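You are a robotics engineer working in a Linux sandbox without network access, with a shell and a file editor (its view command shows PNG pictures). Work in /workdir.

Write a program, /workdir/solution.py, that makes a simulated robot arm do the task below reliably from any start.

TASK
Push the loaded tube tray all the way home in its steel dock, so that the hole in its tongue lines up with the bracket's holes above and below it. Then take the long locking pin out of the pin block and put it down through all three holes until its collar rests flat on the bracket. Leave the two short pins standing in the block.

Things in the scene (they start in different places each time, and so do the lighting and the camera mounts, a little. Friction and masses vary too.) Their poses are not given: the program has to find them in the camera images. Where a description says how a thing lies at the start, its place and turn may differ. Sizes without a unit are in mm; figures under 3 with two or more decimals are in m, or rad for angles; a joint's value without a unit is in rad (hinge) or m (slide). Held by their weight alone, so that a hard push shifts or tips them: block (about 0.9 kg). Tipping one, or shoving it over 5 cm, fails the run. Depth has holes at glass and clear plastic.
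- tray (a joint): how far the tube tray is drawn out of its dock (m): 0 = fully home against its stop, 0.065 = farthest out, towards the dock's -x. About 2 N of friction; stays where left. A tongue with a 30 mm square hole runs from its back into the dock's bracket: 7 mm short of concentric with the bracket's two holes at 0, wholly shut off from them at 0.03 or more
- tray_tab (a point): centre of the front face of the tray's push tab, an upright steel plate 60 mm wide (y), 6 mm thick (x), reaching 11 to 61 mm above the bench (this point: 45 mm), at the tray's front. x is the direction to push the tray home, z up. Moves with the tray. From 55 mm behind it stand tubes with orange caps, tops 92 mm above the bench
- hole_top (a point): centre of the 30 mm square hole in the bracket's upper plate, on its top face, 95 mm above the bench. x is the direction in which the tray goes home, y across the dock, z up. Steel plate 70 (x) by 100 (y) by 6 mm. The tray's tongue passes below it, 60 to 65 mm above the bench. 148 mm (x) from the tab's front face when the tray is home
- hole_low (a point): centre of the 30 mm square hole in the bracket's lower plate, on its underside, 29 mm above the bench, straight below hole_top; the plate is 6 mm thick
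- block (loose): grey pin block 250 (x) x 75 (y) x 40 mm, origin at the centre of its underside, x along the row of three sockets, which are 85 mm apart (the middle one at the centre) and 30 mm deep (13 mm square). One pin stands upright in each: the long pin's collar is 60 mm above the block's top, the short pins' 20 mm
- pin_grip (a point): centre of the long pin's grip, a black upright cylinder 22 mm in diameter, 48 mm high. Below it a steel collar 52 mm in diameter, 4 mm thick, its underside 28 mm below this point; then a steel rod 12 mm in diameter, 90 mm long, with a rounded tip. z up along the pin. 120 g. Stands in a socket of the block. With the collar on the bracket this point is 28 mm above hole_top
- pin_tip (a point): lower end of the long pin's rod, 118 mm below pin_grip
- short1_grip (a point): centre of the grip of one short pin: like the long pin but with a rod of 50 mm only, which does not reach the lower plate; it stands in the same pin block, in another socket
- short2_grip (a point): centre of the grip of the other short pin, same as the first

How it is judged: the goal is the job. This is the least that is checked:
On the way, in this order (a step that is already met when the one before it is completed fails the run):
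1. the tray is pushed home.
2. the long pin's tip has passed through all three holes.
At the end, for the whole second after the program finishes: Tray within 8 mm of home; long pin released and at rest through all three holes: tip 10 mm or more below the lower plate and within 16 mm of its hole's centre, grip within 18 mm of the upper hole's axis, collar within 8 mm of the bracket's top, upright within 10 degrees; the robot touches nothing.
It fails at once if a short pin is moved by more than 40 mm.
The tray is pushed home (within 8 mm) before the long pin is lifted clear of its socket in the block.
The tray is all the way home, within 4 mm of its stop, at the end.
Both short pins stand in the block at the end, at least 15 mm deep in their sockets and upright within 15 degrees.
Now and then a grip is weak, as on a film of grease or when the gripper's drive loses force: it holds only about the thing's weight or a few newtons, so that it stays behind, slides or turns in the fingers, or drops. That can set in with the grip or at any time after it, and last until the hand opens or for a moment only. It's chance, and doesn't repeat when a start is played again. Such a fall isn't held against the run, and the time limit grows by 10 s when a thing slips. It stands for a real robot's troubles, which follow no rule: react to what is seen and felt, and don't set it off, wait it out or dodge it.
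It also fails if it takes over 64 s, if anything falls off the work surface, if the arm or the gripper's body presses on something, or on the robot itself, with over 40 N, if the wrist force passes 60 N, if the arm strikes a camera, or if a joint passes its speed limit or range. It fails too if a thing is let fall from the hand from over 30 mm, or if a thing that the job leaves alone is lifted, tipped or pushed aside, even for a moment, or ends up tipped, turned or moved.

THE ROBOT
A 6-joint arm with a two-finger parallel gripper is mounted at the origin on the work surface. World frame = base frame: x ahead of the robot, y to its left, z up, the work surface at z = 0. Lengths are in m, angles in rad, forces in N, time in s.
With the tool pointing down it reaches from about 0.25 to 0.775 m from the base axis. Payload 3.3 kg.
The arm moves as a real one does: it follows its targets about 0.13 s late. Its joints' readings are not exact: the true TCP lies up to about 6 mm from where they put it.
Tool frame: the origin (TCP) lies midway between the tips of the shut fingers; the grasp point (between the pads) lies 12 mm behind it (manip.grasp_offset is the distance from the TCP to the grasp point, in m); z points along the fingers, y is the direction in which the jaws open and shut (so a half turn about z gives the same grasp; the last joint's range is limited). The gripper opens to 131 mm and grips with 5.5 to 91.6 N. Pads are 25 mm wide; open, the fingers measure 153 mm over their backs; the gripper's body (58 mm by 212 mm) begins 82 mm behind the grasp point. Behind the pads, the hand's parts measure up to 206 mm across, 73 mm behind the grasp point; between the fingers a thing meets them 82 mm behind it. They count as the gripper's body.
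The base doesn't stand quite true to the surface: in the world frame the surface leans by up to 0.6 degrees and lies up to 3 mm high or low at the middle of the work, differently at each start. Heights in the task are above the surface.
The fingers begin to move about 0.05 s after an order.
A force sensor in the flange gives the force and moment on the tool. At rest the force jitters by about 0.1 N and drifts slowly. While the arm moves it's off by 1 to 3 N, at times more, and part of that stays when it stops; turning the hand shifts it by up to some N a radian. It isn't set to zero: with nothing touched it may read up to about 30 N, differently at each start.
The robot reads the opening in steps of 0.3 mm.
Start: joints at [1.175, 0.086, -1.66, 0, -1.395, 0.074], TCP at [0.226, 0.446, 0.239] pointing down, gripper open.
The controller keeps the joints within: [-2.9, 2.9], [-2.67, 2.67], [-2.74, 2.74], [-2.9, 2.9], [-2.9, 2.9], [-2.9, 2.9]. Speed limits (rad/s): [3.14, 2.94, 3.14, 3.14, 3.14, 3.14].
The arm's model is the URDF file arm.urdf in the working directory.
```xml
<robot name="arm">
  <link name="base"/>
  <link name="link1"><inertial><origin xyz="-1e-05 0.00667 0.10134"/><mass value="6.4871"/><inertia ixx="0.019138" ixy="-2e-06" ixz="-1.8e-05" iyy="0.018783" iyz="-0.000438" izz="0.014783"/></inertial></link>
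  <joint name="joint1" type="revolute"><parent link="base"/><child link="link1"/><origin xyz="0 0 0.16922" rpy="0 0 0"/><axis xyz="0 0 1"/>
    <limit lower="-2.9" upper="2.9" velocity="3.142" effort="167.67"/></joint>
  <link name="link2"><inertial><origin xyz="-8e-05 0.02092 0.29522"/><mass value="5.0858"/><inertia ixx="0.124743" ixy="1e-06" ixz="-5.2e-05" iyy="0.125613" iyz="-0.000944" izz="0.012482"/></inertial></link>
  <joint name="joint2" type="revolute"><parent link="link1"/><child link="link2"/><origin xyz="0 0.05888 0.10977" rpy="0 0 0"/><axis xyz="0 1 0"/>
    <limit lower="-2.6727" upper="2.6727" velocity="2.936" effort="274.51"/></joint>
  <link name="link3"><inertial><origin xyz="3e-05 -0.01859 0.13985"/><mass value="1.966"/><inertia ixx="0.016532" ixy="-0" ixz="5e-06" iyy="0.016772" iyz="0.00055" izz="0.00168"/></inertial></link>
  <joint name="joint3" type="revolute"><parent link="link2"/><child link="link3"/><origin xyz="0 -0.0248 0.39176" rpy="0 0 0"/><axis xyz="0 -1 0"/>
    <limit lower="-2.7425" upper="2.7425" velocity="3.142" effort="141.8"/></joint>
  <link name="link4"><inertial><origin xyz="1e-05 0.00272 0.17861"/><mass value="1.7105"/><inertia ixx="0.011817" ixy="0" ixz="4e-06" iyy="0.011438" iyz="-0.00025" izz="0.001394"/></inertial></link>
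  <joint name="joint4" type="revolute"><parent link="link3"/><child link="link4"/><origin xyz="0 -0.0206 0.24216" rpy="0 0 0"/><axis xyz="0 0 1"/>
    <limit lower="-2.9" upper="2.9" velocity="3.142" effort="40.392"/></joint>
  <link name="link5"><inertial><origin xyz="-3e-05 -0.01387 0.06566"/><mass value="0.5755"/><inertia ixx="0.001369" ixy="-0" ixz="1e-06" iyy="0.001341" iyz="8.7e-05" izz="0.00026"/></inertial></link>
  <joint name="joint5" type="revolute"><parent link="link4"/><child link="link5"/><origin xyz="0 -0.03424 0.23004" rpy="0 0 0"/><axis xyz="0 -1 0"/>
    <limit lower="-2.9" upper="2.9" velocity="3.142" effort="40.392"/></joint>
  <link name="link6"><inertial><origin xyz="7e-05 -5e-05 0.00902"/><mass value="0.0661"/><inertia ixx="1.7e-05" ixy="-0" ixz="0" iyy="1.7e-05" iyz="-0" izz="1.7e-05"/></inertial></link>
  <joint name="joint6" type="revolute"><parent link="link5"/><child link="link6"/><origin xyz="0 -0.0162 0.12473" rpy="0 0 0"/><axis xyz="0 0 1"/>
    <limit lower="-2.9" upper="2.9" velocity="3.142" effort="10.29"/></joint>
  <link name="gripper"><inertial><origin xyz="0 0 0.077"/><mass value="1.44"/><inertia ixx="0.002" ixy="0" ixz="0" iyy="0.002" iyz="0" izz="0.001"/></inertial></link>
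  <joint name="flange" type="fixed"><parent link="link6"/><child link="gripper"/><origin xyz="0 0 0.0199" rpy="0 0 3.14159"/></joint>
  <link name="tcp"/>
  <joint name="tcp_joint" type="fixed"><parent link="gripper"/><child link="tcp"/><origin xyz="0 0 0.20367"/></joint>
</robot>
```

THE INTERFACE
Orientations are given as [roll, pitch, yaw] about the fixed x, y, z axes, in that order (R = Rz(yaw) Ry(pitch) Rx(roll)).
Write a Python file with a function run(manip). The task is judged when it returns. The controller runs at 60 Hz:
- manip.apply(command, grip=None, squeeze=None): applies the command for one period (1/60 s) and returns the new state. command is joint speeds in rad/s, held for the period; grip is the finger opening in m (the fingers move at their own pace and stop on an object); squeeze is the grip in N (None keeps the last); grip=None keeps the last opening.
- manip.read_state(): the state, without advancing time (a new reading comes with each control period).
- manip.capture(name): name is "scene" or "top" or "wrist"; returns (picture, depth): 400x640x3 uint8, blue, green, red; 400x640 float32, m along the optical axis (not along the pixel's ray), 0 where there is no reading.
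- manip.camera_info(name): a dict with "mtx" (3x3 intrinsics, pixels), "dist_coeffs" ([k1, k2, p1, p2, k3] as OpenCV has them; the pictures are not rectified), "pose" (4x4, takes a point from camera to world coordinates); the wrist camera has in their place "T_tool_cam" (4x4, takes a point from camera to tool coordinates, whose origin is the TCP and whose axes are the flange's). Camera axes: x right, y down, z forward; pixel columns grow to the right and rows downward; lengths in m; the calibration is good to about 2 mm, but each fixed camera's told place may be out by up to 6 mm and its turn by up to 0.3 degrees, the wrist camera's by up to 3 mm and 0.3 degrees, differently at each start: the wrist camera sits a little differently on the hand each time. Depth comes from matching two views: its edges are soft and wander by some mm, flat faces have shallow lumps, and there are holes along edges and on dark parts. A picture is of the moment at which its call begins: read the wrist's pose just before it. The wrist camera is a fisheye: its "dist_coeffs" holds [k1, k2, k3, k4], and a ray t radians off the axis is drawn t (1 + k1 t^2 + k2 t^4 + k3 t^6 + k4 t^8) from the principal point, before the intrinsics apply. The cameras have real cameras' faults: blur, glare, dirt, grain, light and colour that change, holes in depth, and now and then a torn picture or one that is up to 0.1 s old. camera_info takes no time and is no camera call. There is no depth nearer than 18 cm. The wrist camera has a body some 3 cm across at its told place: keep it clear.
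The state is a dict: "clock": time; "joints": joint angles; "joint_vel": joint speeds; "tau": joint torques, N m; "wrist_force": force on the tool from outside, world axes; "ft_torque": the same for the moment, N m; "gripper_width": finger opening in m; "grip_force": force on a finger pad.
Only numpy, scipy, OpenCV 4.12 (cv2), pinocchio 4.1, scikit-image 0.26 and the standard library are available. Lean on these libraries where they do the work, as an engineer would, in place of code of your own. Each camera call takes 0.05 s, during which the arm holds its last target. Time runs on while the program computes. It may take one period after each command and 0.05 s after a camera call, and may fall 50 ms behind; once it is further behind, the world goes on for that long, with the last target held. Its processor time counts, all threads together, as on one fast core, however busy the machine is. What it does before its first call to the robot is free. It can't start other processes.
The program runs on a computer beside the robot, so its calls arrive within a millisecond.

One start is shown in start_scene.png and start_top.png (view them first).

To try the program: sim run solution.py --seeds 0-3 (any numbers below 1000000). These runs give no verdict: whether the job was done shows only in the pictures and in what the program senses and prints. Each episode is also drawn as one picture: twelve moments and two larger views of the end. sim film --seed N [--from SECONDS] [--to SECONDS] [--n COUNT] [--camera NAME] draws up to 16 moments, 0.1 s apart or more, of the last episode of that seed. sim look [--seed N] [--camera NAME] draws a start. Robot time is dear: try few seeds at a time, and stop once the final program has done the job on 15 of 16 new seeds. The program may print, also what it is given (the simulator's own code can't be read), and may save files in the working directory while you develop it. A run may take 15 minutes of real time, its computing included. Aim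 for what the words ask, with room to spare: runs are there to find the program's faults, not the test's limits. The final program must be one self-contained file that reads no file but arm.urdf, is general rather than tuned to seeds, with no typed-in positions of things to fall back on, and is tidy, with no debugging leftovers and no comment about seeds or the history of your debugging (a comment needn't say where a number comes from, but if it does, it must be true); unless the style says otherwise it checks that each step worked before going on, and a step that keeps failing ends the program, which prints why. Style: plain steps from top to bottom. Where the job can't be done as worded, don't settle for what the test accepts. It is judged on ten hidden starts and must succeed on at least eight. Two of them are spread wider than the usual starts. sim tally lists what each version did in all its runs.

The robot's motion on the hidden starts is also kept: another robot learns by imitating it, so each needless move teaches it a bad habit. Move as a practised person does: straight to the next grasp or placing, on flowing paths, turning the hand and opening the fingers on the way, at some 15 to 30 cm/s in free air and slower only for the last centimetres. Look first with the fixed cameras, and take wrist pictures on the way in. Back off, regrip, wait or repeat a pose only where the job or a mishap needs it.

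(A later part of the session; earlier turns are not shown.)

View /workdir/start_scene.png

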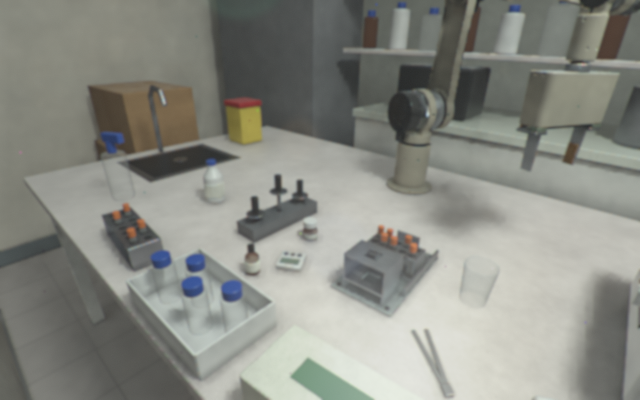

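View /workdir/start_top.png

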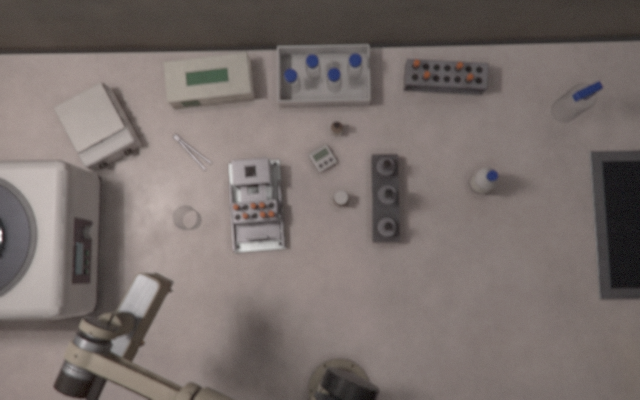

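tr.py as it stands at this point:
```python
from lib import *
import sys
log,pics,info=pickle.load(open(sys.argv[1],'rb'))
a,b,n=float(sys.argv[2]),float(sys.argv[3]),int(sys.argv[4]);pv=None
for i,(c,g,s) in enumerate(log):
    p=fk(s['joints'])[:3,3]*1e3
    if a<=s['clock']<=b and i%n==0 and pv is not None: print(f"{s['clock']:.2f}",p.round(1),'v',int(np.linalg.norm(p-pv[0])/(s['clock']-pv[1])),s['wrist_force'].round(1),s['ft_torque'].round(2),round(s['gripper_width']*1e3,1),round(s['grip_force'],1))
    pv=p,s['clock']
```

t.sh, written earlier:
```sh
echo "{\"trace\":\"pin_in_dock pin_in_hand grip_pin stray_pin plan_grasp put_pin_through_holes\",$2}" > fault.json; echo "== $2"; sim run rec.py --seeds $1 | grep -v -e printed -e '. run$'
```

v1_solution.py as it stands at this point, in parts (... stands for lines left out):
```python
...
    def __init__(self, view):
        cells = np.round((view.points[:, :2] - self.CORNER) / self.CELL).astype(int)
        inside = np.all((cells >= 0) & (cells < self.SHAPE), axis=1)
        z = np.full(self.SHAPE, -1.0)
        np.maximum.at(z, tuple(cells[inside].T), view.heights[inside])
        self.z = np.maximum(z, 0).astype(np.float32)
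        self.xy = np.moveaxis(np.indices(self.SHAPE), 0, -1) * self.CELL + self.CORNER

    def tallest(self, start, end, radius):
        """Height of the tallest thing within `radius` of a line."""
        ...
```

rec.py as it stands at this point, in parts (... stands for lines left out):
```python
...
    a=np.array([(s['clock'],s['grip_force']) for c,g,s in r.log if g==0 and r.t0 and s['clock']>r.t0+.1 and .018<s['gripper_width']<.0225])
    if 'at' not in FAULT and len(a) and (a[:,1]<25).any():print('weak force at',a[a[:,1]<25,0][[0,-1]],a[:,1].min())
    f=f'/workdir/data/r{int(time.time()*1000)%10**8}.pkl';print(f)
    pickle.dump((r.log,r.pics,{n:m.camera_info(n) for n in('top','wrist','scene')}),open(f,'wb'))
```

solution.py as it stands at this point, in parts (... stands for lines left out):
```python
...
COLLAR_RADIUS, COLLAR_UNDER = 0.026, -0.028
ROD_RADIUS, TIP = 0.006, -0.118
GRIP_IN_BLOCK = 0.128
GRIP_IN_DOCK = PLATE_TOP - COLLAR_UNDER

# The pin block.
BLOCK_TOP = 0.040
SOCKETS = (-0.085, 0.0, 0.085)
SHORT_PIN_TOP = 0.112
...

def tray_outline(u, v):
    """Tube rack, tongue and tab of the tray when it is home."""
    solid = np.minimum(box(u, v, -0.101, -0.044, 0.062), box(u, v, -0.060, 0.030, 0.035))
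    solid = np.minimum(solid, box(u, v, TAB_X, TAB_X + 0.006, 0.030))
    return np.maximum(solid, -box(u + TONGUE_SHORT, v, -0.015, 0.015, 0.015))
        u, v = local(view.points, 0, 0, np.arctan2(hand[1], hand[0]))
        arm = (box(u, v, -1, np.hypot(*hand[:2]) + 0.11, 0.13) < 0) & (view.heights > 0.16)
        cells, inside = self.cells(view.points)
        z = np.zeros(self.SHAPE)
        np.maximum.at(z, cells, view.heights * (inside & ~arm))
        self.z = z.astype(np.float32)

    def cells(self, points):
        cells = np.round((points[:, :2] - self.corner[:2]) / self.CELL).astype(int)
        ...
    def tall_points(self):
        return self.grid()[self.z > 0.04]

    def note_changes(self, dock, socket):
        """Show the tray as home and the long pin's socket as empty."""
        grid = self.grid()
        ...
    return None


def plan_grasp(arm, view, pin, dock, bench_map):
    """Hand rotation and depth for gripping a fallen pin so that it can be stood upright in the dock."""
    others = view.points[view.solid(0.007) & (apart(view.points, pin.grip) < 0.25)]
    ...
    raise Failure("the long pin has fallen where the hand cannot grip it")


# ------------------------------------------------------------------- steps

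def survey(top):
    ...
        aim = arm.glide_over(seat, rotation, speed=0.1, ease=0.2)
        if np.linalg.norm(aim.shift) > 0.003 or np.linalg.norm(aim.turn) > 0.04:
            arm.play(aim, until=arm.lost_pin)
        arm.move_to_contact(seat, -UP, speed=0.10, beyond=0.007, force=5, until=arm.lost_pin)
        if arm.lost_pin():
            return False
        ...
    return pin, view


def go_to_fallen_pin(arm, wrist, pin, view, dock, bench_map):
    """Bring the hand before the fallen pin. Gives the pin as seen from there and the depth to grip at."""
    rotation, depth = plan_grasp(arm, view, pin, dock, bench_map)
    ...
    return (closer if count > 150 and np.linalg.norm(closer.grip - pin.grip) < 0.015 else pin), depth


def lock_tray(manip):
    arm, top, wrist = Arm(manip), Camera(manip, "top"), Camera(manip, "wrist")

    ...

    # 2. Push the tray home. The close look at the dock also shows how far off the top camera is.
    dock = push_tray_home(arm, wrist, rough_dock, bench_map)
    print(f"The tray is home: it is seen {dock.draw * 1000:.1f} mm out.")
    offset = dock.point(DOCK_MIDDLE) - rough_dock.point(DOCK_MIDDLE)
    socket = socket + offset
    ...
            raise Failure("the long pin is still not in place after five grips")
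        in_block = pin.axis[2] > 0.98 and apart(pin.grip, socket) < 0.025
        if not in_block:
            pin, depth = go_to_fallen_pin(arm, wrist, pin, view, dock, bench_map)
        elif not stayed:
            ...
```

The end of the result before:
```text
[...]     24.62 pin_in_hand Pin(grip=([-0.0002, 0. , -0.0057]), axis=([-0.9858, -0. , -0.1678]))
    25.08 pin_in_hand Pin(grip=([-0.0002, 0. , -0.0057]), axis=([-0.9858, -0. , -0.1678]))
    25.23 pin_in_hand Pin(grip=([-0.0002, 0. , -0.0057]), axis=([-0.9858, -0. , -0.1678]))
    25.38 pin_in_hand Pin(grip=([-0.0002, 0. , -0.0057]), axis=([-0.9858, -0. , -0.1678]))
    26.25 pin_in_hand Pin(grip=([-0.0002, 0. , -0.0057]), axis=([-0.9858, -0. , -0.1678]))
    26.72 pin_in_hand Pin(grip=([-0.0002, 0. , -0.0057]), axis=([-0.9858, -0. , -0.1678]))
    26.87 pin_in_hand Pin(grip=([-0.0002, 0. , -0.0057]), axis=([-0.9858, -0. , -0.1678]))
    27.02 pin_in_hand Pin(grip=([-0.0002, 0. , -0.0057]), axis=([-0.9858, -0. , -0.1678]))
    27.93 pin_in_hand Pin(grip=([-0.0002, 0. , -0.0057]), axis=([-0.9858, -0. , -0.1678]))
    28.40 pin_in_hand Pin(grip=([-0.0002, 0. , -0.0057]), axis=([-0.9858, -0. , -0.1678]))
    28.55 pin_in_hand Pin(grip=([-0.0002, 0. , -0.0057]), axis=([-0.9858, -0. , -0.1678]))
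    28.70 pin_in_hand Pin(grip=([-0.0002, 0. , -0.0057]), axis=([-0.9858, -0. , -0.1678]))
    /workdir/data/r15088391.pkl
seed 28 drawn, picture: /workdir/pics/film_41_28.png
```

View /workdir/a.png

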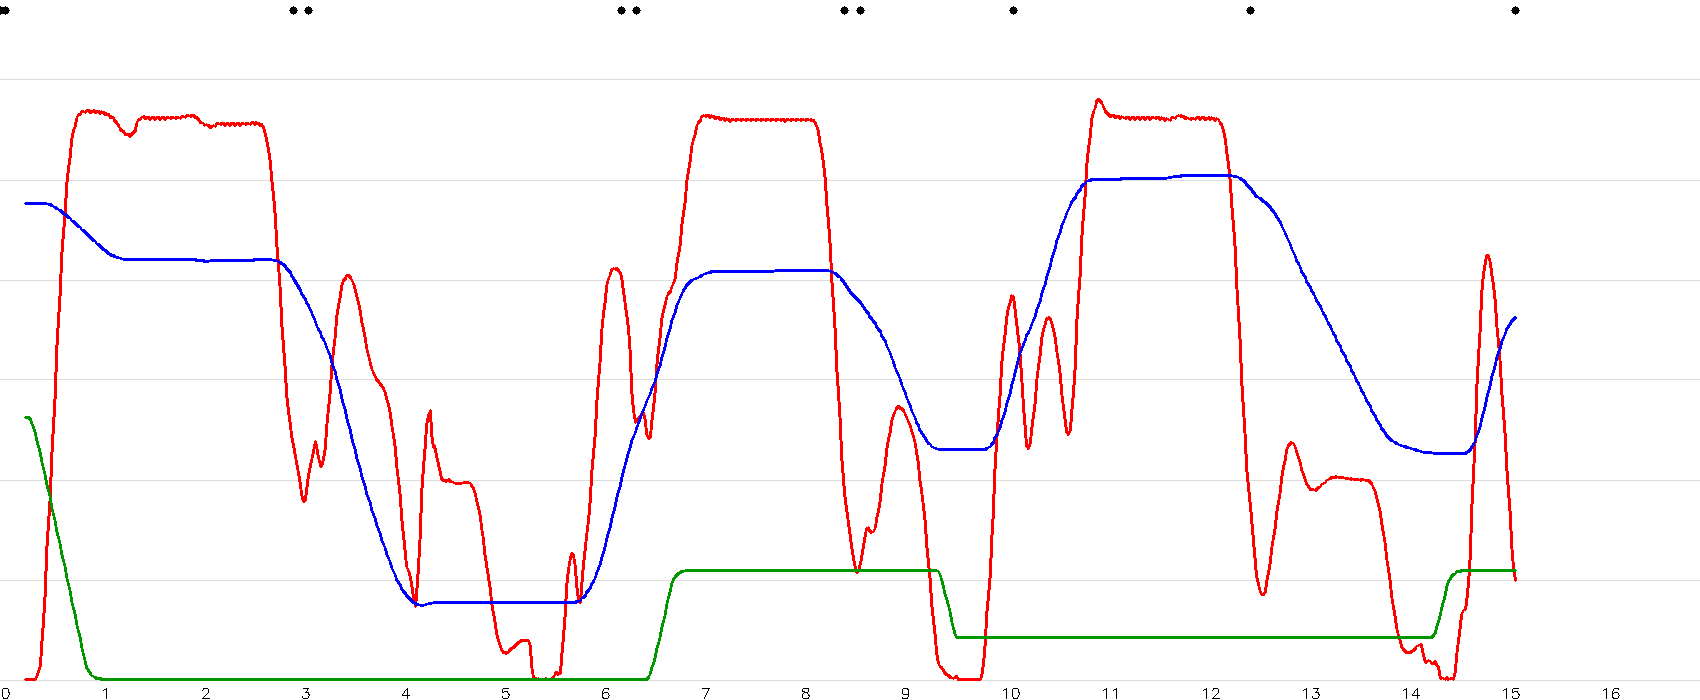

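```bash
cd /workdir; rm data/r15088391.pkl; python - <<'E'
s=open('solution.py').read()
s=s.replace("box(u, v, -0.101, -0.044, 0.062)","box(u, v, -0.100, -0.043, 0.062)")
s=s.replace("GRIP_IN_DOCK = PLATE_TOP - COLLAR_UNDER\n","GRIP_IN_DOCK = PLATE_TOP - COLLAR_UNDER\n# Lying on its tip and the rim of its collar.\nGRIP_LYING, SLOPE_LYING = 0.032, np.radians(13)\n")
s=s.replace('''        z = np.zeros(self.SHAPE)
        np.maximum.at(z, cells, view.heights * (inside & ~arm))
        self.z = z.astype(np.float32)
''','''        z = np.full(self.SHAPE, -1.0)
        np.maximum.at(z, cells, np.where(inside & ~arm, view.heights, -1))
        self.z = np.maximum(z, 0).astype(np.float32)
        self.unseen = ndimage.binary_opening(z == -1, iterations=2)
''')
s=s.replace('''    def note_changes(''','''    def open_spots(self):
        """Points on the bench, in easy reach, with nothing near them. Glass shows as unseen bench."""
        room = ndimage.distance_transform_edt((self.z < 0.02) & ~self.unseen) * self.CELL
        grid = self.grid()
        reach = apart(grid, np.zeros(2))
        return grid[::6, ::6][((room > 0.11) & (reach > 0.33) & (reach < 0.62))[::6, ::6]]

    def note_changes(''')
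a=s.index('def plan_grasp');b=s.index('# ------------------------------------------------------------------- steps')
s=s[:a]+'''def laying_pose(q, held, bench_map):
    """The nearest tool pose that lays the held pin on open bench, pointing away from the arm; or None."""
    tool = tool_pose(q)
    axis = tool.rotation @ held.axis
    backwards = unit(axis * [1, 1, 0])
    levelled = turn_onto(axis, np.cos(SLOPE_LYING) * backwards + np.sin(SLOPE_LYING) * UP) @ tool.rotation
    obstacles = bench_map.tall_points()
    for spot in sorted(bench_map.open_spots(), key=lambda spot: apart(spot, tool.translation))[:6]:
        for spin in sorted(np.radians(np.arange(-180, 180, 20)), key=abs):
            spun = pino.exp3(spin * UP)
            if spun @ backwards @ unit(spot) < 0.2:
                rotation = spun @ levelled
                position = np.r_[spot[:2], bench_map.corner[2] + GRIP_LYING] - rotation @ held.grip
                above = np.r_[position[:2], tool.translation[2]]
                if hand_is_clear(obstacles, position, rotation, OPENING) and rehearse(q, [above, position], rotation) is not None:
                    return position, rotation
    return None


def plan_grasp(arm, view, pin, slants, next_pose):
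    """Hand rotation and depth for gripping a fallen pin such that `next_pose` finds a way on; or None.

    A slant is the angle between the fingers and the pin, positive with the rod towards the camera.
    """
    others = view.points[view.solid(0.007) & (apart(view.points, pin.grip) < 0.25)]
    others = others[pin.distance(others) > 0.006][::2]
    level = unit(np.cross(pin.axis, UP + [1e-6, 0, 0]))
    options = []
    for roll, slant in itertools.product(np.radians(np.arange(0, 360, 15)), np.radians(slants)):
        jaws = pino.exp3(roll * pin.axis) @ level
        fingers = pino.exp3(-slant * jaws) @ -pin.axis
        rotation = np.c_[np.cross(jaws, fingers), jaws, fingers]
        if fingers[2] < -0.7 and abs(jaws[2]) < 0.55:
            turn = np.linalg.norm(pino.log3(rotation @ arm.goal_rotation.T))
            options.append((0.6 * abs(slant) + 2 * fingers[2] + abs(jaws[2]) + 0.1 * turn, rotation))
    for _, rotation in sorted(options, key=lambda option: option[0]):
        for depth in (arm.manip.grasp_offset, 0.007):
            position = pin.grip + depth * rotation[:, 2]
            if hand_is_clear(others, position, rotation, OPENING):
                before = position - 0.07 * rotation[:, 2]
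                lifted = np.r_[position[:2], arm.goal[2]]
                q = rehearse(arm.q, [np.r_[before[:2], arm.goal[2]], before, position, lifted], rotation)
                if q is not None and next_pose(q, pin.moved(pino.SE3(rotation, position).inverse())) is not None:
                    return rotation, depth
                break
    return None


'''+s[b:]
a=s.index('def go_to_fallen_pin');b=s.index('def lock_tray')
s=s[:a]+'''def reach_for(arm, wrist, pin, rotation, depth):
    """Bring the hand before a fallen pin. Gives the pin as seen from there."""
    before = pin.grip + (depth - 0.07) * rotation[:, 2]
    arm.play(arm.glide_over(before, rotation), lead=0.4)
    arm.play(arm.glide(before, speed=0.22), lead=-0.1)
    view = wrist.view(pin.grip)
    closer, count = fit_pin(view.points[view.solid(0.005) & (view.heights > 0.008)], pin, bands=(0.012, 0.005, 0.003))
    return closer if count > 150 and np.linalg.norm(closer.grip - pin.grip) < 0.015 else pin


def lay_pin_in_the_open(arm, wrist, pin, view, bench_map):
    """Move a fallen pin that lies awkwardly to where, and how, it can be gripped for the dock."""
    grasp = plan_grasp(arm, view, pin, np.arange(-110, 111, 10), lambda q, held: laying_pose(q, held, bench_map))
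    if grasp is None:
        raise Failure("the long pin has fallen where the hand cannot grip it")
    held = grip_pin(arm, reach_for(arm, wrist, pin, *grasp), grasp[1])
    if held is not None:
        arm.play(arm.glide_to_height(TRAVEL_HEIGHT, speed=0.18), until=arm.lost_pin)
        pose = None if arm.lost_pin() else laying_pose(arm.q, held, bench_map)
        if pose is not None and not arm.play(arm.glide_over(*pose), lead=0.25, until=arm.lost_pin):
            arm.move_to_contact(pose[0], -UP, speed=0.13, beyond=0.007, force=4, until=arm.lost_pin)
        elif not arm.lost_pin():
            raise Failure("there is no open place to lay the long pin down")
    open_hand(arm)
    draw_back(arm)


def go_to_fallen_pin(arm, wrist, pin, view, dock, socket, bench_map):
    """Get ready to grip a fallen pin aslant, so that it can be stood upright. Gives the pin and the depth."""
    def in_dock(q, held):
        return inserting_rotation(q, held, dock, bench_map, carry_height(pin.grip, dock, bench_map))

    for _ in range(3):
        # At a greater slant the held pin would be too near the wrist camera to give depth.
        grasp = plan_grasp(arm, view, pin, np.arange(0, 61, 10), in_dock)
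        if grasp is not None:
            return reach_for(arm, wrist, pin, *grasp), grasp[1]
        print("The pin lies awkwardly: laying it on open bench first.")
        lay_pin_in_the_open(arm, wrist, pin, view, bench_map)
        pin, view = find_fallen_pin(arm, wrist, dock, socket, bench_map)
    raise Failure("the fallen pin cannot be gripped so that it stands upright")


'''+s[b:]
s=s.replace("go_to_fallen_pin(arm, wrist, pin, view, dock, bench_map)","go_to_fallen_pin(arm, wrist, pin, view, dock, socket, bench_map)")
s=s.replace('it is seen {dock.draw * 1000:.1f} mm out.','it is seen {dock.draw * 1000:+.1f} mm from its stop.')
open('solution.py','w').write(s)
r=open('rec.py').read()
r=r.replace("r.log,r.pics,","r.log,r.pics[:30],")
open('rec.py','w').write(r)
E
sed -i 's/pin_in_dock pin_in_hand/pin_in_hand/' t.sh
sh t.sh 25 '"at":1.6,"ticks":7'; sh t.sh 28 '"at":1.5,"ticks":25'; sh t.sh 20 '"at":1.3,"ticks":25'
```

```text
== "at":1.6,"ticks":7
seed 25: ran (33.28 s, 0.45 s of it while the program computed)
  peaks (forces smoothed over 0.04 s; joint_speed as a share of its limit): {'wrist_N': 17.56, 'joint_speed': 0.54}
    The tray is home: it is seen -0.7 mm from its stop.
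    The pin is not held.
    The pin lies awkwardly: laying it on open bench first.
    The long pin is down through the holes, its grip 1 mm off their axis and 32 mm above the bracket.
    8.22 grip_pin Pin(grip=([-0.0001, -0. , -0.0112]), axis=([ 0.0113, 0. , -0.9999]))
    8.79 pin_in_hand Pin(grip=([-0.0004, -0. , -0.0113]), axis=([ 0.0005, 0.0003, -1. ]))
    10.06 put_pin_through_holes False
    11.16 lying_pin Pin(grip=([0.5272, 0.0128, 0.0281]), axis=([0.6545, 0.7227, 0.2221]))
    11.16 lying_pin Pin(grip=([0.5287, 0.0134, 0.0281]), axis=([0.6597, 0.7195, 0.2173]))
    11.16 plan_grasp None
    11.16 plan_grasp (([[ 0.6412, 0.75 , -0.1627], [ 0.7658, -0.6113, 0.1997], [ 0.0502, -0.2526, -0.9663]]), 0.007)
    14.59 grip_pin Pin(grip=([-0.0001, -0. , -0.0068]), axis=([ 0.9857, -0. , -0.1682]))
    21.59 lying_pin Pin(grip=([ 0.409 , -0.1289, 0.029 ]), axis=([0.3933, 0.8924, 0.2214]))
    21.59 lying_pin Pin(grip=([ 0.4089, -0.1277, 0.0295]), axis=([0.3875, 0.8941, 0.2244]))
    21.59 plan_grasp (([[-0.3802, -0.9175, -0.1165], [-0.8773, 0.3977, -0.2687], [ 0.2929, 0. , -0.9561]]), 0.0115)
    25.68 grip_pin Pin(grip=([ 0. , 0. , -0.0114]), axis=([-0.8707, 0. , -0.4917]))
    26.73 pin_in_hand Pin(grip=([ 0.0003, -0.0003, -0.012 ]), axis=([-0.8664, -0.0048, -0.4993]))
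    28.65 pin_in_hand Pin(grip=([ 0.0049, -0. , -0.009 ]), axis=([-0.8698, -0.0009, -0.4933]))
    28.80 pin_in_hand Pin(grip=([ 0.0055, -0.0003, -0.0089]), axis=([-0.8681, -0.0056, -0.4963]))
    31.00 put_pin_through_holes True
    /workdir/data/r15197497.pkl
seed 25 drawn, picture: /workdir/pics/film_42_25.png
== "at":1.5,"ticks":25
seed 28: ran (33.39 s, 0.29 s of it while the program computed)
  peaks (forces smoothed over 0.04 s; joint_speed as a share of its limit): {'wrist_N': 14.64, 'joint_speed': 0.56}
    The tray is home: it is seen -1.2 mm from its stop.
    The pin is not held.
    The pin lies awkwardly: laying it on open bench first.
    The long pin is down through the holes, its grip 4 mm off their axis and 33 mm above the bracket.
    8.07 grip_pin Pin(grip=([-0.0003, -0. , -0.0111]), axis=([ 0.0007, -0. , -1. ]))
    8.65 pin_in_hand Pin(grip=([-0.0007, -0.0001, -0.0111]), axis=([-0.0101, 0.0008, -0.9999]))
    10.10 put_pin_through_holes False
    11.65 lying_pin Pin(grip=([0.5886, 0.109 , 0.0147]), axis=([-0.2338, 0.9261, -0.2961]))
    11.65 lying_pin Pin(grip=([0.5887, 0.1093, 0.0142]), axis=([-0.2341, 0.9237, -0.3033]))
    11.65 plan_grasp None
    11.65 plan_grasp (([[ 0.2341, -0.9694, 0.0745], [-0.9237, -0.2456, -0.294 ], [ 0.3033, 0. , -0.9529]]), 0.007)
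    15.21 grip_pin Pin(grip=([-0.0001, 0. , -0.0069]), axis=([-1. , -0. , -0.0014]))
    22.61 lying_pin Pin(grip=([0.3492, 0.0441, 0.0281]), axis=([-0.2581, 0.9394, 0.2254]))
    22.61 lying_pin Pin(grip=([0.3495, 0.0444, 0.028 ]), axis=([-0.2458, 0.9429, 0.2248]))
    22.61 plan_grasp (([[ 0.2412, -0.9677, 0.0738], [-0.9253, -0.2522, -0.2831], [ 0.2925, 0. , -0.9563]]), 0.0115)
    25.99 grip_pin Pin(grip=([ 0.0001, 0. , -0.0114]), axis=([-0.8683, 0. , -0.496 ]))
    27.04 pin_in_hand Pin(grip=([ 0.0001, -0.0009, -0.0122]), axis=([-0.8645, -0.0089, -0.5026]))
    28.88 pin_in_hand Pin(grip=([ 0.0067, -0.0006, -0.008 ]), axis=([-0.8677, -0.0045, -0.4971]))
    29.02 pin_in_hand Pin(grip=([ 0.0032, 0.0007, -0.0098]), axis=([-0.8685, 0.014 , -0.4954]))
    31.09 put_pin_through_holes True
    /workdir/data/r15231025.pkl
seed 28 drawn, picture: /workdir/pics/film_43_28.png
== "at":1.3,"ticks":25
seed 20: ran (23.57 s, 0.33 s of it while the program computed)
  peaks (forces smoothed over 0.04 s; joint_speed as a share of its limit): {'wrist_N': 16.48, 'joint_speed': 0.46}
    The tray is home: it is seen -0.6 mm from its stop.
    The pin is not held.
    The long pin is down through the holes, its grip 4 mm off their axis and 32 mm above the bracket.
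    9.09 grip_pin Pin(grip=([-0.0002, 0. , -0.0112]), axis=([ 0.0073, -0. , -1. ]))
    9.66 pin_in_hand Pin(grip=([-0.0001, -0.0006, -0.0114]), axis=([-0.0002, -0.0102, -0.9999]))
    10.93 put_pin_through_holes False
    12.47 lying_pin Pin(grip=([ 0.5844, -0.0807, 0.0285]), axis=([ 0.3746, -0.9 , 0.2226]))
    12.47 lying_pin Pin(grip=([ 0.5863, -0.0847, 0.0292]), axis=([ 0.3789, -0.8993, 0.2186]))
    12.73 lying_pin Pin(grip=([ 0.5863, -0.0842, 0.0292]), axis=([ 0.3839, -0.8957, 0.2244]))
    12.73 plan_grasp (([[-0.2563, 0.9107, -0.324 ], [ 0.9263, 0.3272, 0.187 ], [ 0.2763, -0.2522, -0.9274]]), 0.0115)
    16.71 grip_pin Pin(grip=([ 0.0003, -0. , -0.0111]), axis=([-0.8653, -0. , -0.5012]))
    17.74 pin_in_hand Pin(grip=([ 0.0047, 0.0002, -0.0084]), axis=([-0.8661, 0.0019, -0.4999]))
    19.29 pin_in_hand Pin(grip=([ 0.0051, 0.0001, -0.0084]), axis=([-0.8659, -0.0002, -0.5002]))
    21.26 put_pin_through_holes True
    /workdir/data/r15254374.pkl
seed 20 drawn, picture: /workdir/pics/film_44_20.png
```

View /workdir/pics/film_43_28.png

```bash
cd /workdir; sed -i 's/options.append((0.6 \* abs(slant)/options.append((abs(slant)/; s/arm.move_to_contact(seat, -UP, speed=0.10, beyond=0.007/arm.move_to_contact(seat, -UP, speed=0.10, beyond=0.012/' solution.py; python tr.py data/r15231025.pkl 30.4 31.4 5; sed -n '/^# ---* steps/,$p' solution.py; awk 'length>120' solution.py; wc -l solution.py
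```

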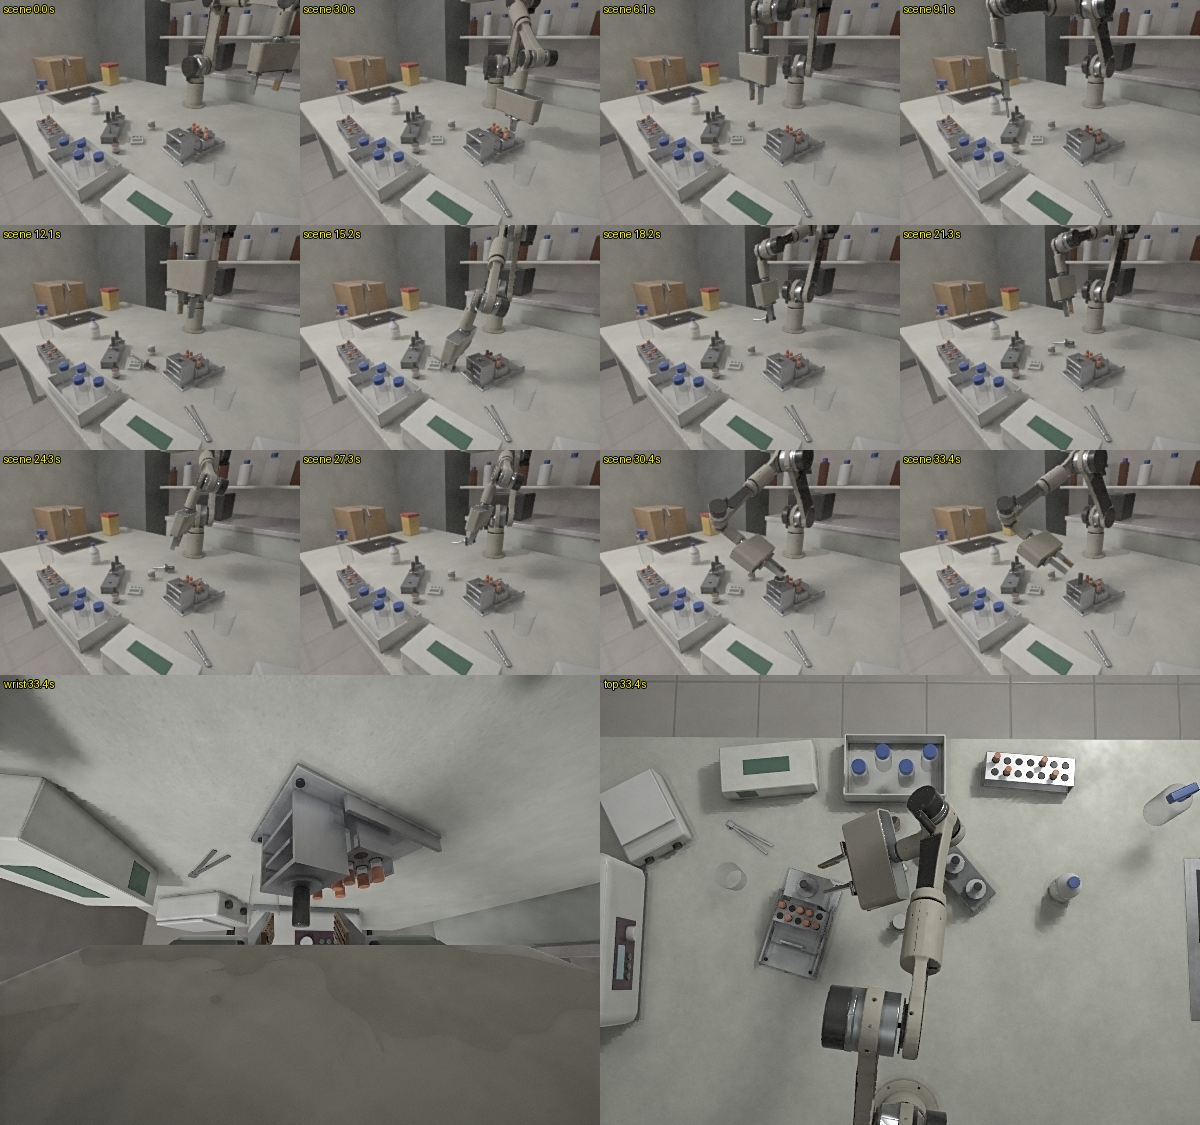

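```text
30.46 [553.8 256.6 141.1] v 96 [-4.   0.4  5.4] [-1.56 -0.28 -0.21] 21.5 35.0
30.54 [553.6 256.5 134. ] v 76 [-5.6  0.4  5.9] [-1.59 -0.29 -0.2 ] 21.5 35.0
30.62 [553.5 256.5 129.1] v 46 [-5.3  1.3  6.4] [-1.61 -0.29 -0.2 ] 21.5 35.0
30.71 [553.5 256.5 126.6] v 21 [-5.2  0.4  6. ] [-1.57 -0.28 -0.19] 21.5 35.0
30.79 [553.7 256.4 125.3] v 13 [-6.2  1.4  6.4] [-1.55 -0.27 -0.22] 21.5 35.0
30.88 [553.8 256.4 124.1] v 15 [-6.2  1.4  5.8] [-1.55 -0.28 -0.22] 21.5 35.0
30.96 [553.9 256.4 122.7] v 18 [-5.8  1.   5. ] [-1.54 -0.28 -0.21] 21.5 35.0
31.04 [553.8 256.4 121. ] v 21 [-5.6  0.8  5.9] [-1.55 -0.27 -0.21] 21.5 35.0
31.12 [553.7 256.6 120.1] v 6 [-5.7  0.7 20.8] [ 1.02  0.39 -0.22] 21.5 35.0
31.21 [553.8 256.7 119.4] v 5 [-5.6  1.2  6.2] [-1.35 -0.23 -0.21] 29.5 0.0
31.29 [553.8 256.7 119.4] v 0 [-5.6  1.   7.1] [-1.29 -0.22 -0.21] 46.7 0.0
31.38 [553.7 256.5 119.3] v 5 [-5.7  1.6  6.7] [-1.29 -0.21 -0.21] 53.4 0.0
# ------------------------------------------------------------------- steps

def survey(top):
    """Find the dock and the long pin's socket with the top camera."""
    for _ in range(4):
        view = top.view((0.5, 0.0), 0.7)
        bench_map = HeightMap(view)
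        dock_misfit, x, y, yaw = bench_map.match(dock_shape, np.radians(np.arange(-180, 180, 12)))
        x, y, _ = np.array([x, y, 0]) - DOCK_MIDDLE * heading(yaw)
        dock = fit_dock(view, Dock(x, y, yaw, 0.05, 0), noise=0.009)
        block_misfit, x, y, yaw = bench_map.match(block_shape, np.radians(np.arange(-90, 90, 6)))
        sockets = [np.array([x, y, view.bench((x, y))]) + along * heading(yaw) for along in SOCKETS]
        tall = view.points[view.heights > SHORT_PIN_TOP + 0.015]
        counts = np.array([np.count_nonzero(apart(tall, socket) < 0.035) for socket in sockets])
        if dock is not None and max(dock_misfit, block_misfit) < 0.3 and counts.max() >= 5:
            return bench_map, dock, sockets[counts.argmax()]
    raise Failure("the top camera does not show both the dock and the long pin in its block")


def push_tray_home(arm, wrist, dock, bench_map):
    """Push the tab with the shut fingers until the stop is felt. Gives the dock as seen afterwards."""
    def see_dock(what):
        seen = look_on_the_way(arm, lambda: fit_dock(wrist.view(dock.point(-0.09), 0.19), dock))
        if seen is None:
            raise Failure(f"the wrist camera does not find the dock {what}")
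        return seen

    def before_tab(gap):
        return dock.point(TAB_X - reach - gap, PUSH_HEIGHT)

    turn = pushing_turn(dock, bench_map)
    reach = PAD_HALF * abs(np.cos(turn)) + FINGER_THICKNESS * abs(np.sin(turn))
    arm.opening = 0.0
    for _ in range(3):
        # Swing over and down in front of the tab, looking at the dock on the way.
        over = arm.glide_over(before_tab(dock.draw + 0.02), pointing_down(dock.yaw + turn))
        arm.glide_to_height(dock.bench + TRAVEL_HEIGHT + 0.01, speed=0.05)
        arm.play(over, lead=0.35)
        arm.glide_to_height(dock.bench + 0.125, speed=0.16)
        arm.play(over)
        dock = see_dock("before the push")
        arm.glide_over(before_tab(dock.draw + 0.016), pointing_down(dock.yaw + turn), ease=0.3)
        arm.play(arm.glide_to_height(before_tab(0)[2], speed=0.15, ease=0.4), lead=0.22)

        ahead = heading(dock.yaw)
        felt = arm.move_to_contact(before_tab(-0.001), ahead, speed=0.10, beyond=0.015, force=9)
        dock = replace(dock, draw=max((before_tab(0) - arm.pose.translation) @ ahead, 0))

        # Leave the tab, and check the tray while rising.
        arm.play(arm.glide(arm.goal - 0.010 * ahead, speed=0.1, ease=0.25), lead=0.17)
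        arm.glide_to_height(dock.bench + TRAVEL_HEIGHT, speed=0.2)
        arm.play(until=lambda: arm.pose.translation[2] > dock.bench + 0.10)
        dock = see_dock("after the push")
        if felt and dock.draw < 0.002:
            return dock
        arm.play(lead=0.2)
    raise Failure(f"the tray does not go home: it stays {dock.draw * 1000:.0f} mm out")


def go_to_pin_in_block(arm, wrist, socket):
    """Swing over the long pin with the fingers opening, and find it on the way down."""
    arm.opening = OPENING
    arm.play(until=lambda: arm.pose.translation[2] > socket[2] + 0.12)
    over = arm.glide_over(socket)
    arm.play(over, lead=0.35)
    arm.glide_to_height(socket[2] + GRIP_IN_BLOCK + 0.03, speed=0.1)
    arm.play(over)
    pin = look_on_the_way(arm, lambda: pin_in_block(wrist.view(socket), socket))
    if pin is None:
        raise Failure("the wrist camera does not find the long pin in the block")
    return pin


def grip_pin(arm, pin, depth):
    """Close the fingers on the pin's grip. Gives the pin in tool coordinates, or None."""
    fingers = arm.goal_rotation[:, 2]
    position = pin.grip + depth * fingers
    sideways = position - arm.goal - (position - arm.goal) @ fingers * fingers
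    arm.glide(arm.goal + sideways, speed=0.1, ease=0.25)
    arm.glide(position, speed=0.12, ease=0.3)
    arm.play()
    arm.opening = 0.0
    if not arm.go_on(0.8, until=arm.grips_firmly) or abs(arm.state["gripper_width"] - 2 * GRIP_RADIUS) > 0.004:
        return None
    held = pin.moved(arm.pose.inverse())
    return Pin(held.grip * [1, 0, 1], unit(held.axis * [1, 0, 1]))


def lift_pin(arm, wrist, held, tip_height, from_socket):
    """Lift the pin and check how it sits in the fingers. Gives that, or None if it has to be gripped anew."""
    start = arm.goal.copy()
    lift = arm.glide_to_height(tip_height + np.linalg.norm(held.point(TIP)), speed=0.18, ease=0.5)
    arm.play(until=lambda: arm.lost_pin() or arm.pose.translation[2] > start[2] + (0.035 if from_socket else 0.12))
    if arm.lost_pin():
        return None
    seen = pin_in_hand(wrist.view(start), held)
    slid = (held.grip - seen.grip) @ held.axis
    if from_socket and (slid > 0.005 or not arm.grips_firmly()):
        print("The grip is weak: standing the pin back in its socket.")
        arm.brake()
        arm.move_to_contact(start + slid * UP, -UP, speed=0.1, beyond=0.004, force=5, until=arm.lost_pin)
        seen = pin_in_hand(wrist.view(start), seen)
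        if arm.lost_pin() or seen.moved(arm.pose).grip[2] < start[2] + 0.03:
            return None
        lift = None
    if lift is None or slid > 0.005:
        lift = arm.glide_to_height(tip_height + np.linalg.norm(seen.point(TIP)), speed=0.18, ease=0.5)
    return None if arm.play(lift, lead=0.42, until=arm.lost_pin) else seen


def put_pin_through_holes(arm, wrist, held, dock, bench_map, tip_height):
    """Carry the pin over the bracket and lower it until it is felt to rest. False if it is lost."""
    def see_dock_and_pin():
        nonlocal held
        view = wrist.view(dock.window())
        held = pin_in_hand(view, held)
        return fit_dock(view, dock, with_tray=False)

    rotation = inserting_rotation(arm.q, held, dock, bench_map, tip_height)
    if rotation is None:
        raise Failure("the arm cannot stand the pin upright over the dock")
    seat = seat_position(dock, held, rotation)
    over = arm.glide_over(seat, rotation)
    if arm.play(over, lead=0.35, until=arm.lost_pin):
        return False
    arm.glide_to_height(seat[2] + COLLAR_UNDER - TIP + 0.022, speed=0.08)
    if arm.play(over, until=arm.lost_pin):
        return False
    dock = look_on_the_way(arm, see_dock_and_pin, [dock], tries=4) or dock

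    for forward, left in ((0, 0), (0, 0), (0.005, 0), (-0.005, 0), (0, 0.007), (0, -0.007)):
        rotation = turn_onto(arm.goal_rotation @ held.axis, UP) @ arm.goal_rotation
        seat = seat_position(dock, held, rotation) + forward * heading(dock.yaw) + left * heading(dock.yaw + np.pi / 2)
        aim = arm.glide_over(seat, rotation, speed=0.1, ease=0.2)
        if np.linalg.norm(aim.shift) > 0.003 or np.linalg.norm(aim.turn) > 0.04:
            arm.play(aim, until=arm.lost_pin)
        arm.move_to_contact(seat, -UP, speed=0.10, beyond=0.012, force=5, until=arm.lost_pin)
        if arm.lost_pin():
            return False
        if arm.pose.translation[2] < seat[2] + 0.004:
            return True

        # Stopped early: either the pin has slid down in the fingers, or its tip has met an edge.
        see_dock_and_pin()
        if held.moved(arm.pose).grip[2] < dock.bench + GRIP_IN_DOCK + 0.005:
            return True
        print("The pin has met an edge: lifting it a little to aim again.")
        arm.play(arm.glide(arm.goal + 0.012 * UP, speed=0.1, ease=0.2), lead=-0.1, until=arm.lost_pin)
        dock = look_on_the_way(arm, see_dock_and_pin, [dock], tries=3) or dock
    raise Failure("the pin does not go down through the holes")


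def open_hand(arm):
    arm.opening = OPENING
    arm.go_on(0.5, until=lambda: arm.state["gripper_width"] > 0.03)


def draw_back(arm):
    if arm.goal[2] < TRAVEL_HEIGHT:
        arm.glide(arm.goal - 0.07 * arm.goal_rotation[:, 2], speed=0.2)
    arm.play()


def seated_pin(arm, wrist, dock):
    """The long pin, if the hand is near the bracket and it stands there with its collar down."""
    if apart(arm.goal, dock.window()) > 0.15:
        return None
    for _ in range(3):
        pin = pin_in_dock(wrist.view(dock.window()), dock)
        if is_seated(pin, dock):
            return pin
        arm.go_on(0.1)
    return None


def pin_left_in_block(arm, wrist, socket):
    """The long pin, if the hand is over its socket and it still stands there."""
    if apart(arm.goal, socket) > 0.03:
        return None
    arm.play(lead=-0.1)
    return look_on_the_way(arm, lambda: pin_in_block(wrist.view(socket), socket), tries=4)


def find_fallen_pin(arm, wrist, dock, socket, bench_map):
    """Look for the pin from higher up. Gives the pin and the view that shows it."""
    def see_pin():
        nonlocal view
        view = wrist.view(arm.goal, 0.4)
        seated = pin_in_dock(view, dock)
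        return seated if is_seated(seated, dock) else pin_in_block(view, socket) or lying_pin(view, bench_map)

    view, pin = None, None
    here, ahead = arm.goal.copy(), heading(dock.yaw)
    arm.play(arm.glide_to_height(dock.bench + 0.27), lead=0.3)
    for place in (here, here - 0.18 * ahead, dock.window(), socket):
        place = np.r_[(place - 0.06 * ahead)[:2], arm.goal[2]]
        if rehearse(arm.q, [place], pointing_down(dock.yaw)) is not None:
            arm.play(arm.glide(place, pointing_down(dock.yaw)), lead=-0.1)
            pin = see_pin() or see_pin()
            if pin is not None:
                break
    # Two sightings agree only once the pin has stopped rolling.
    pin = pin and look_on_the_way(arm, see_pin, [pin], tries=15)
    if pin is None:
        raise Failure("the long pin fell and is not seen lying still anywhere")
    return pin, view


def reach_for(arm, wrist, pin, rotation, depth):
    """Bring the hand before a fallen pin. Gives the pin as seen from there."""
    before = pin.grip + (depth - 0.07) * rotation[:, 2]
    arm.play(arm.glide_over(before, rotation), lead=0.4)
    arm.play(arm.glide(before, speed=0.22), lead=-0.1)
    view = wrist.view(pin.grip)
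    closer, count = fit_pin(view.points[view.solid(0.005) & (view.heights > 0.008)], pin, bands=(0.012, 0.005, 0.003))
    return closer if count > 150 and np.linalg.norm(closer.grip - pin.grip) < 0.015 else pin


def lay_pin_in_the_open(arm, wrist, pin, view, bench_map):
    """Move a fallen pin that lies awkwardly to where, and how, it can be gripped for the dock."""
    grasp = plan_grasp(arm, view, pin, np.arange(-110, 111, 10), lambda q, held: laying_pose(q, held, bench_map))
    if grasp is None:
        raise Failure("the long pin has fallen where the hand cannot grip it")
    held = grip_pin(arm, reach_for(arm, wrist, pin, *grasp), grasp[1])
    if held is not None:
        arm.play(arm.glide_to_height(TRAVEL_HEIGHT, speed=0.18), until=arm.lost_pin)
        pose = None if arm.lost_pin() else laying_pose(arm.q, held, bench_map)
        if pose is not None and not arm.play(arm.glide_over(*pose), lead=0.25, until=arm.lost_pin):
            arm.move_to_contact(pose[0], -UP, speed=0.13, beyond=0.007, force=4, until=arm.lost_pin)
        elif not arm.lost_pin():
            raise Failure("there is no open place to lay the long pin down")
    open_hand(arm)
    draw_back(arm)


def go_to_fallen_pin(arm, wrist, pin, view, dock, socket, bench_map):
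    """Get ready to grip a fallen pin aslant, so that it can be stood upright. Gives the pin and the depth."""
    def in_dock(q, held):
        return inserting_rotation(q, held, dock, bench_map, carry_height(pin.grip, dock, bench_map))

    for _ in range(3):
        # At a greater slant the held pin would be too near the wrist camera to give depth.
        grasp = plan_grasp(arm, view, pin, np.arange(0, 61, 10), in_dock)
        if grasp is not None:
            return reach_for(arm, wrist, pin, *grasp), grasp[1]
        print("The pin lies awkwardly: laying it on open bench first.")
        lay_pin_in_the_open(arm, wrist, pin, view, bench_map)
        pin, view = find_fallen_pin(arm, wrist, dock, socket, bench_map)
    raise Failure("the fallen pin cannot be gripped so that it stands upright")


def lock_tray(manip):
    arm, top, wrist = Arm(manip), Camera(manip, "top"), Camera(manip, "wrist")

    # 1. Look.
    wrist.align_with_fingers()
    bench_map, rough_dock, socket = survey(top)

    # 2. Push the tray home. The close look at the dock also shows how far off the top camera is.
    dock = push_tray_home(arm, wrist, rough_dock, bench_map)
    print(f"The tray is home: it is seen {dock.draw * 1000:+.1f} mm from its stop.")
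    offset = dock.point(DOCK_MIDDLE) - rough_dock.point(DOCK_MIDDLE)
    socket = socket + offset
    bench_map.corner += [offset[0], offset[1], dock.bench]
    bench_map.note_changes(dock, socket)

    # 3. Go to the long pin.
    pin, depth, in_block = go_to_pin_in_block(arm, wrist, socket), manip.grasp_offset, True

    for attempt in itertools.count(1):
        # 4. Grip it and lift it.
        tip_height = carry_height(pin.grip, dock, bench_map)
        held = grip_pin(arm, pin, depth)
        held = held and lift_pin(arm, wrist, held, tip_height, in_block)

        # 5. Put it down through the three holes.
        placed = held is not None and put_pin_through_holes(arm, wrist, held, dock, bench_map, tip_height)
        if not placed:
            print("The pin is not held.")
            arm.brake()

        # 6. Let go, draw back and see where the pin is.
        open_hand(arm)
        pin = pin_left_in_block(arm, wrist, socket) if in_block and not placed else None
        stayed = pin is not None
        if not stayed:
            draw_back(arm)
            pin = seated_pin(arm, wrist, dock)
        if pin is None:
            pin, view = find_fallen_pin(arm, wrist, dock, socket, bench_map)
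        if is_seated(pin, dock):
            print(f"The long pin is down through the holes, its grip {apart(pin.grip, dock.point()) * 1000:.0f} mm off "
                  f"their axis and {(pin.grip[2] - dock.bench - PLATE_TOP) * 1000:.0f} mm above the bracket.")
            return

        # 7. After a slip, go for the pin again where it is now.
        if attempt == 5:
            raise Failure("the long pin is still not in place after five grips")
        in_block = pin.axis[2] > 0.98 and apart(pin.grip, socket) < 0.025
        if not in_block:
            pin, depth = go_to_fallen_pin(arm, wrist, pin, view, dock, socket, bench_map)
        elif not stayed:
            pin, depth = go_to_pin_in_block(arm, wrist, socket), manip.grasp_offset


def run(manip):
    try:
        lock_tray(manip)
    except Failure as reason:
        print(f"Stopped: {reason}.")
                if hand_is_clear(obstacles, position, rotation, OPENING) and rehearse(q, [above, position], rotation) is not None:
1072 solution.py
```

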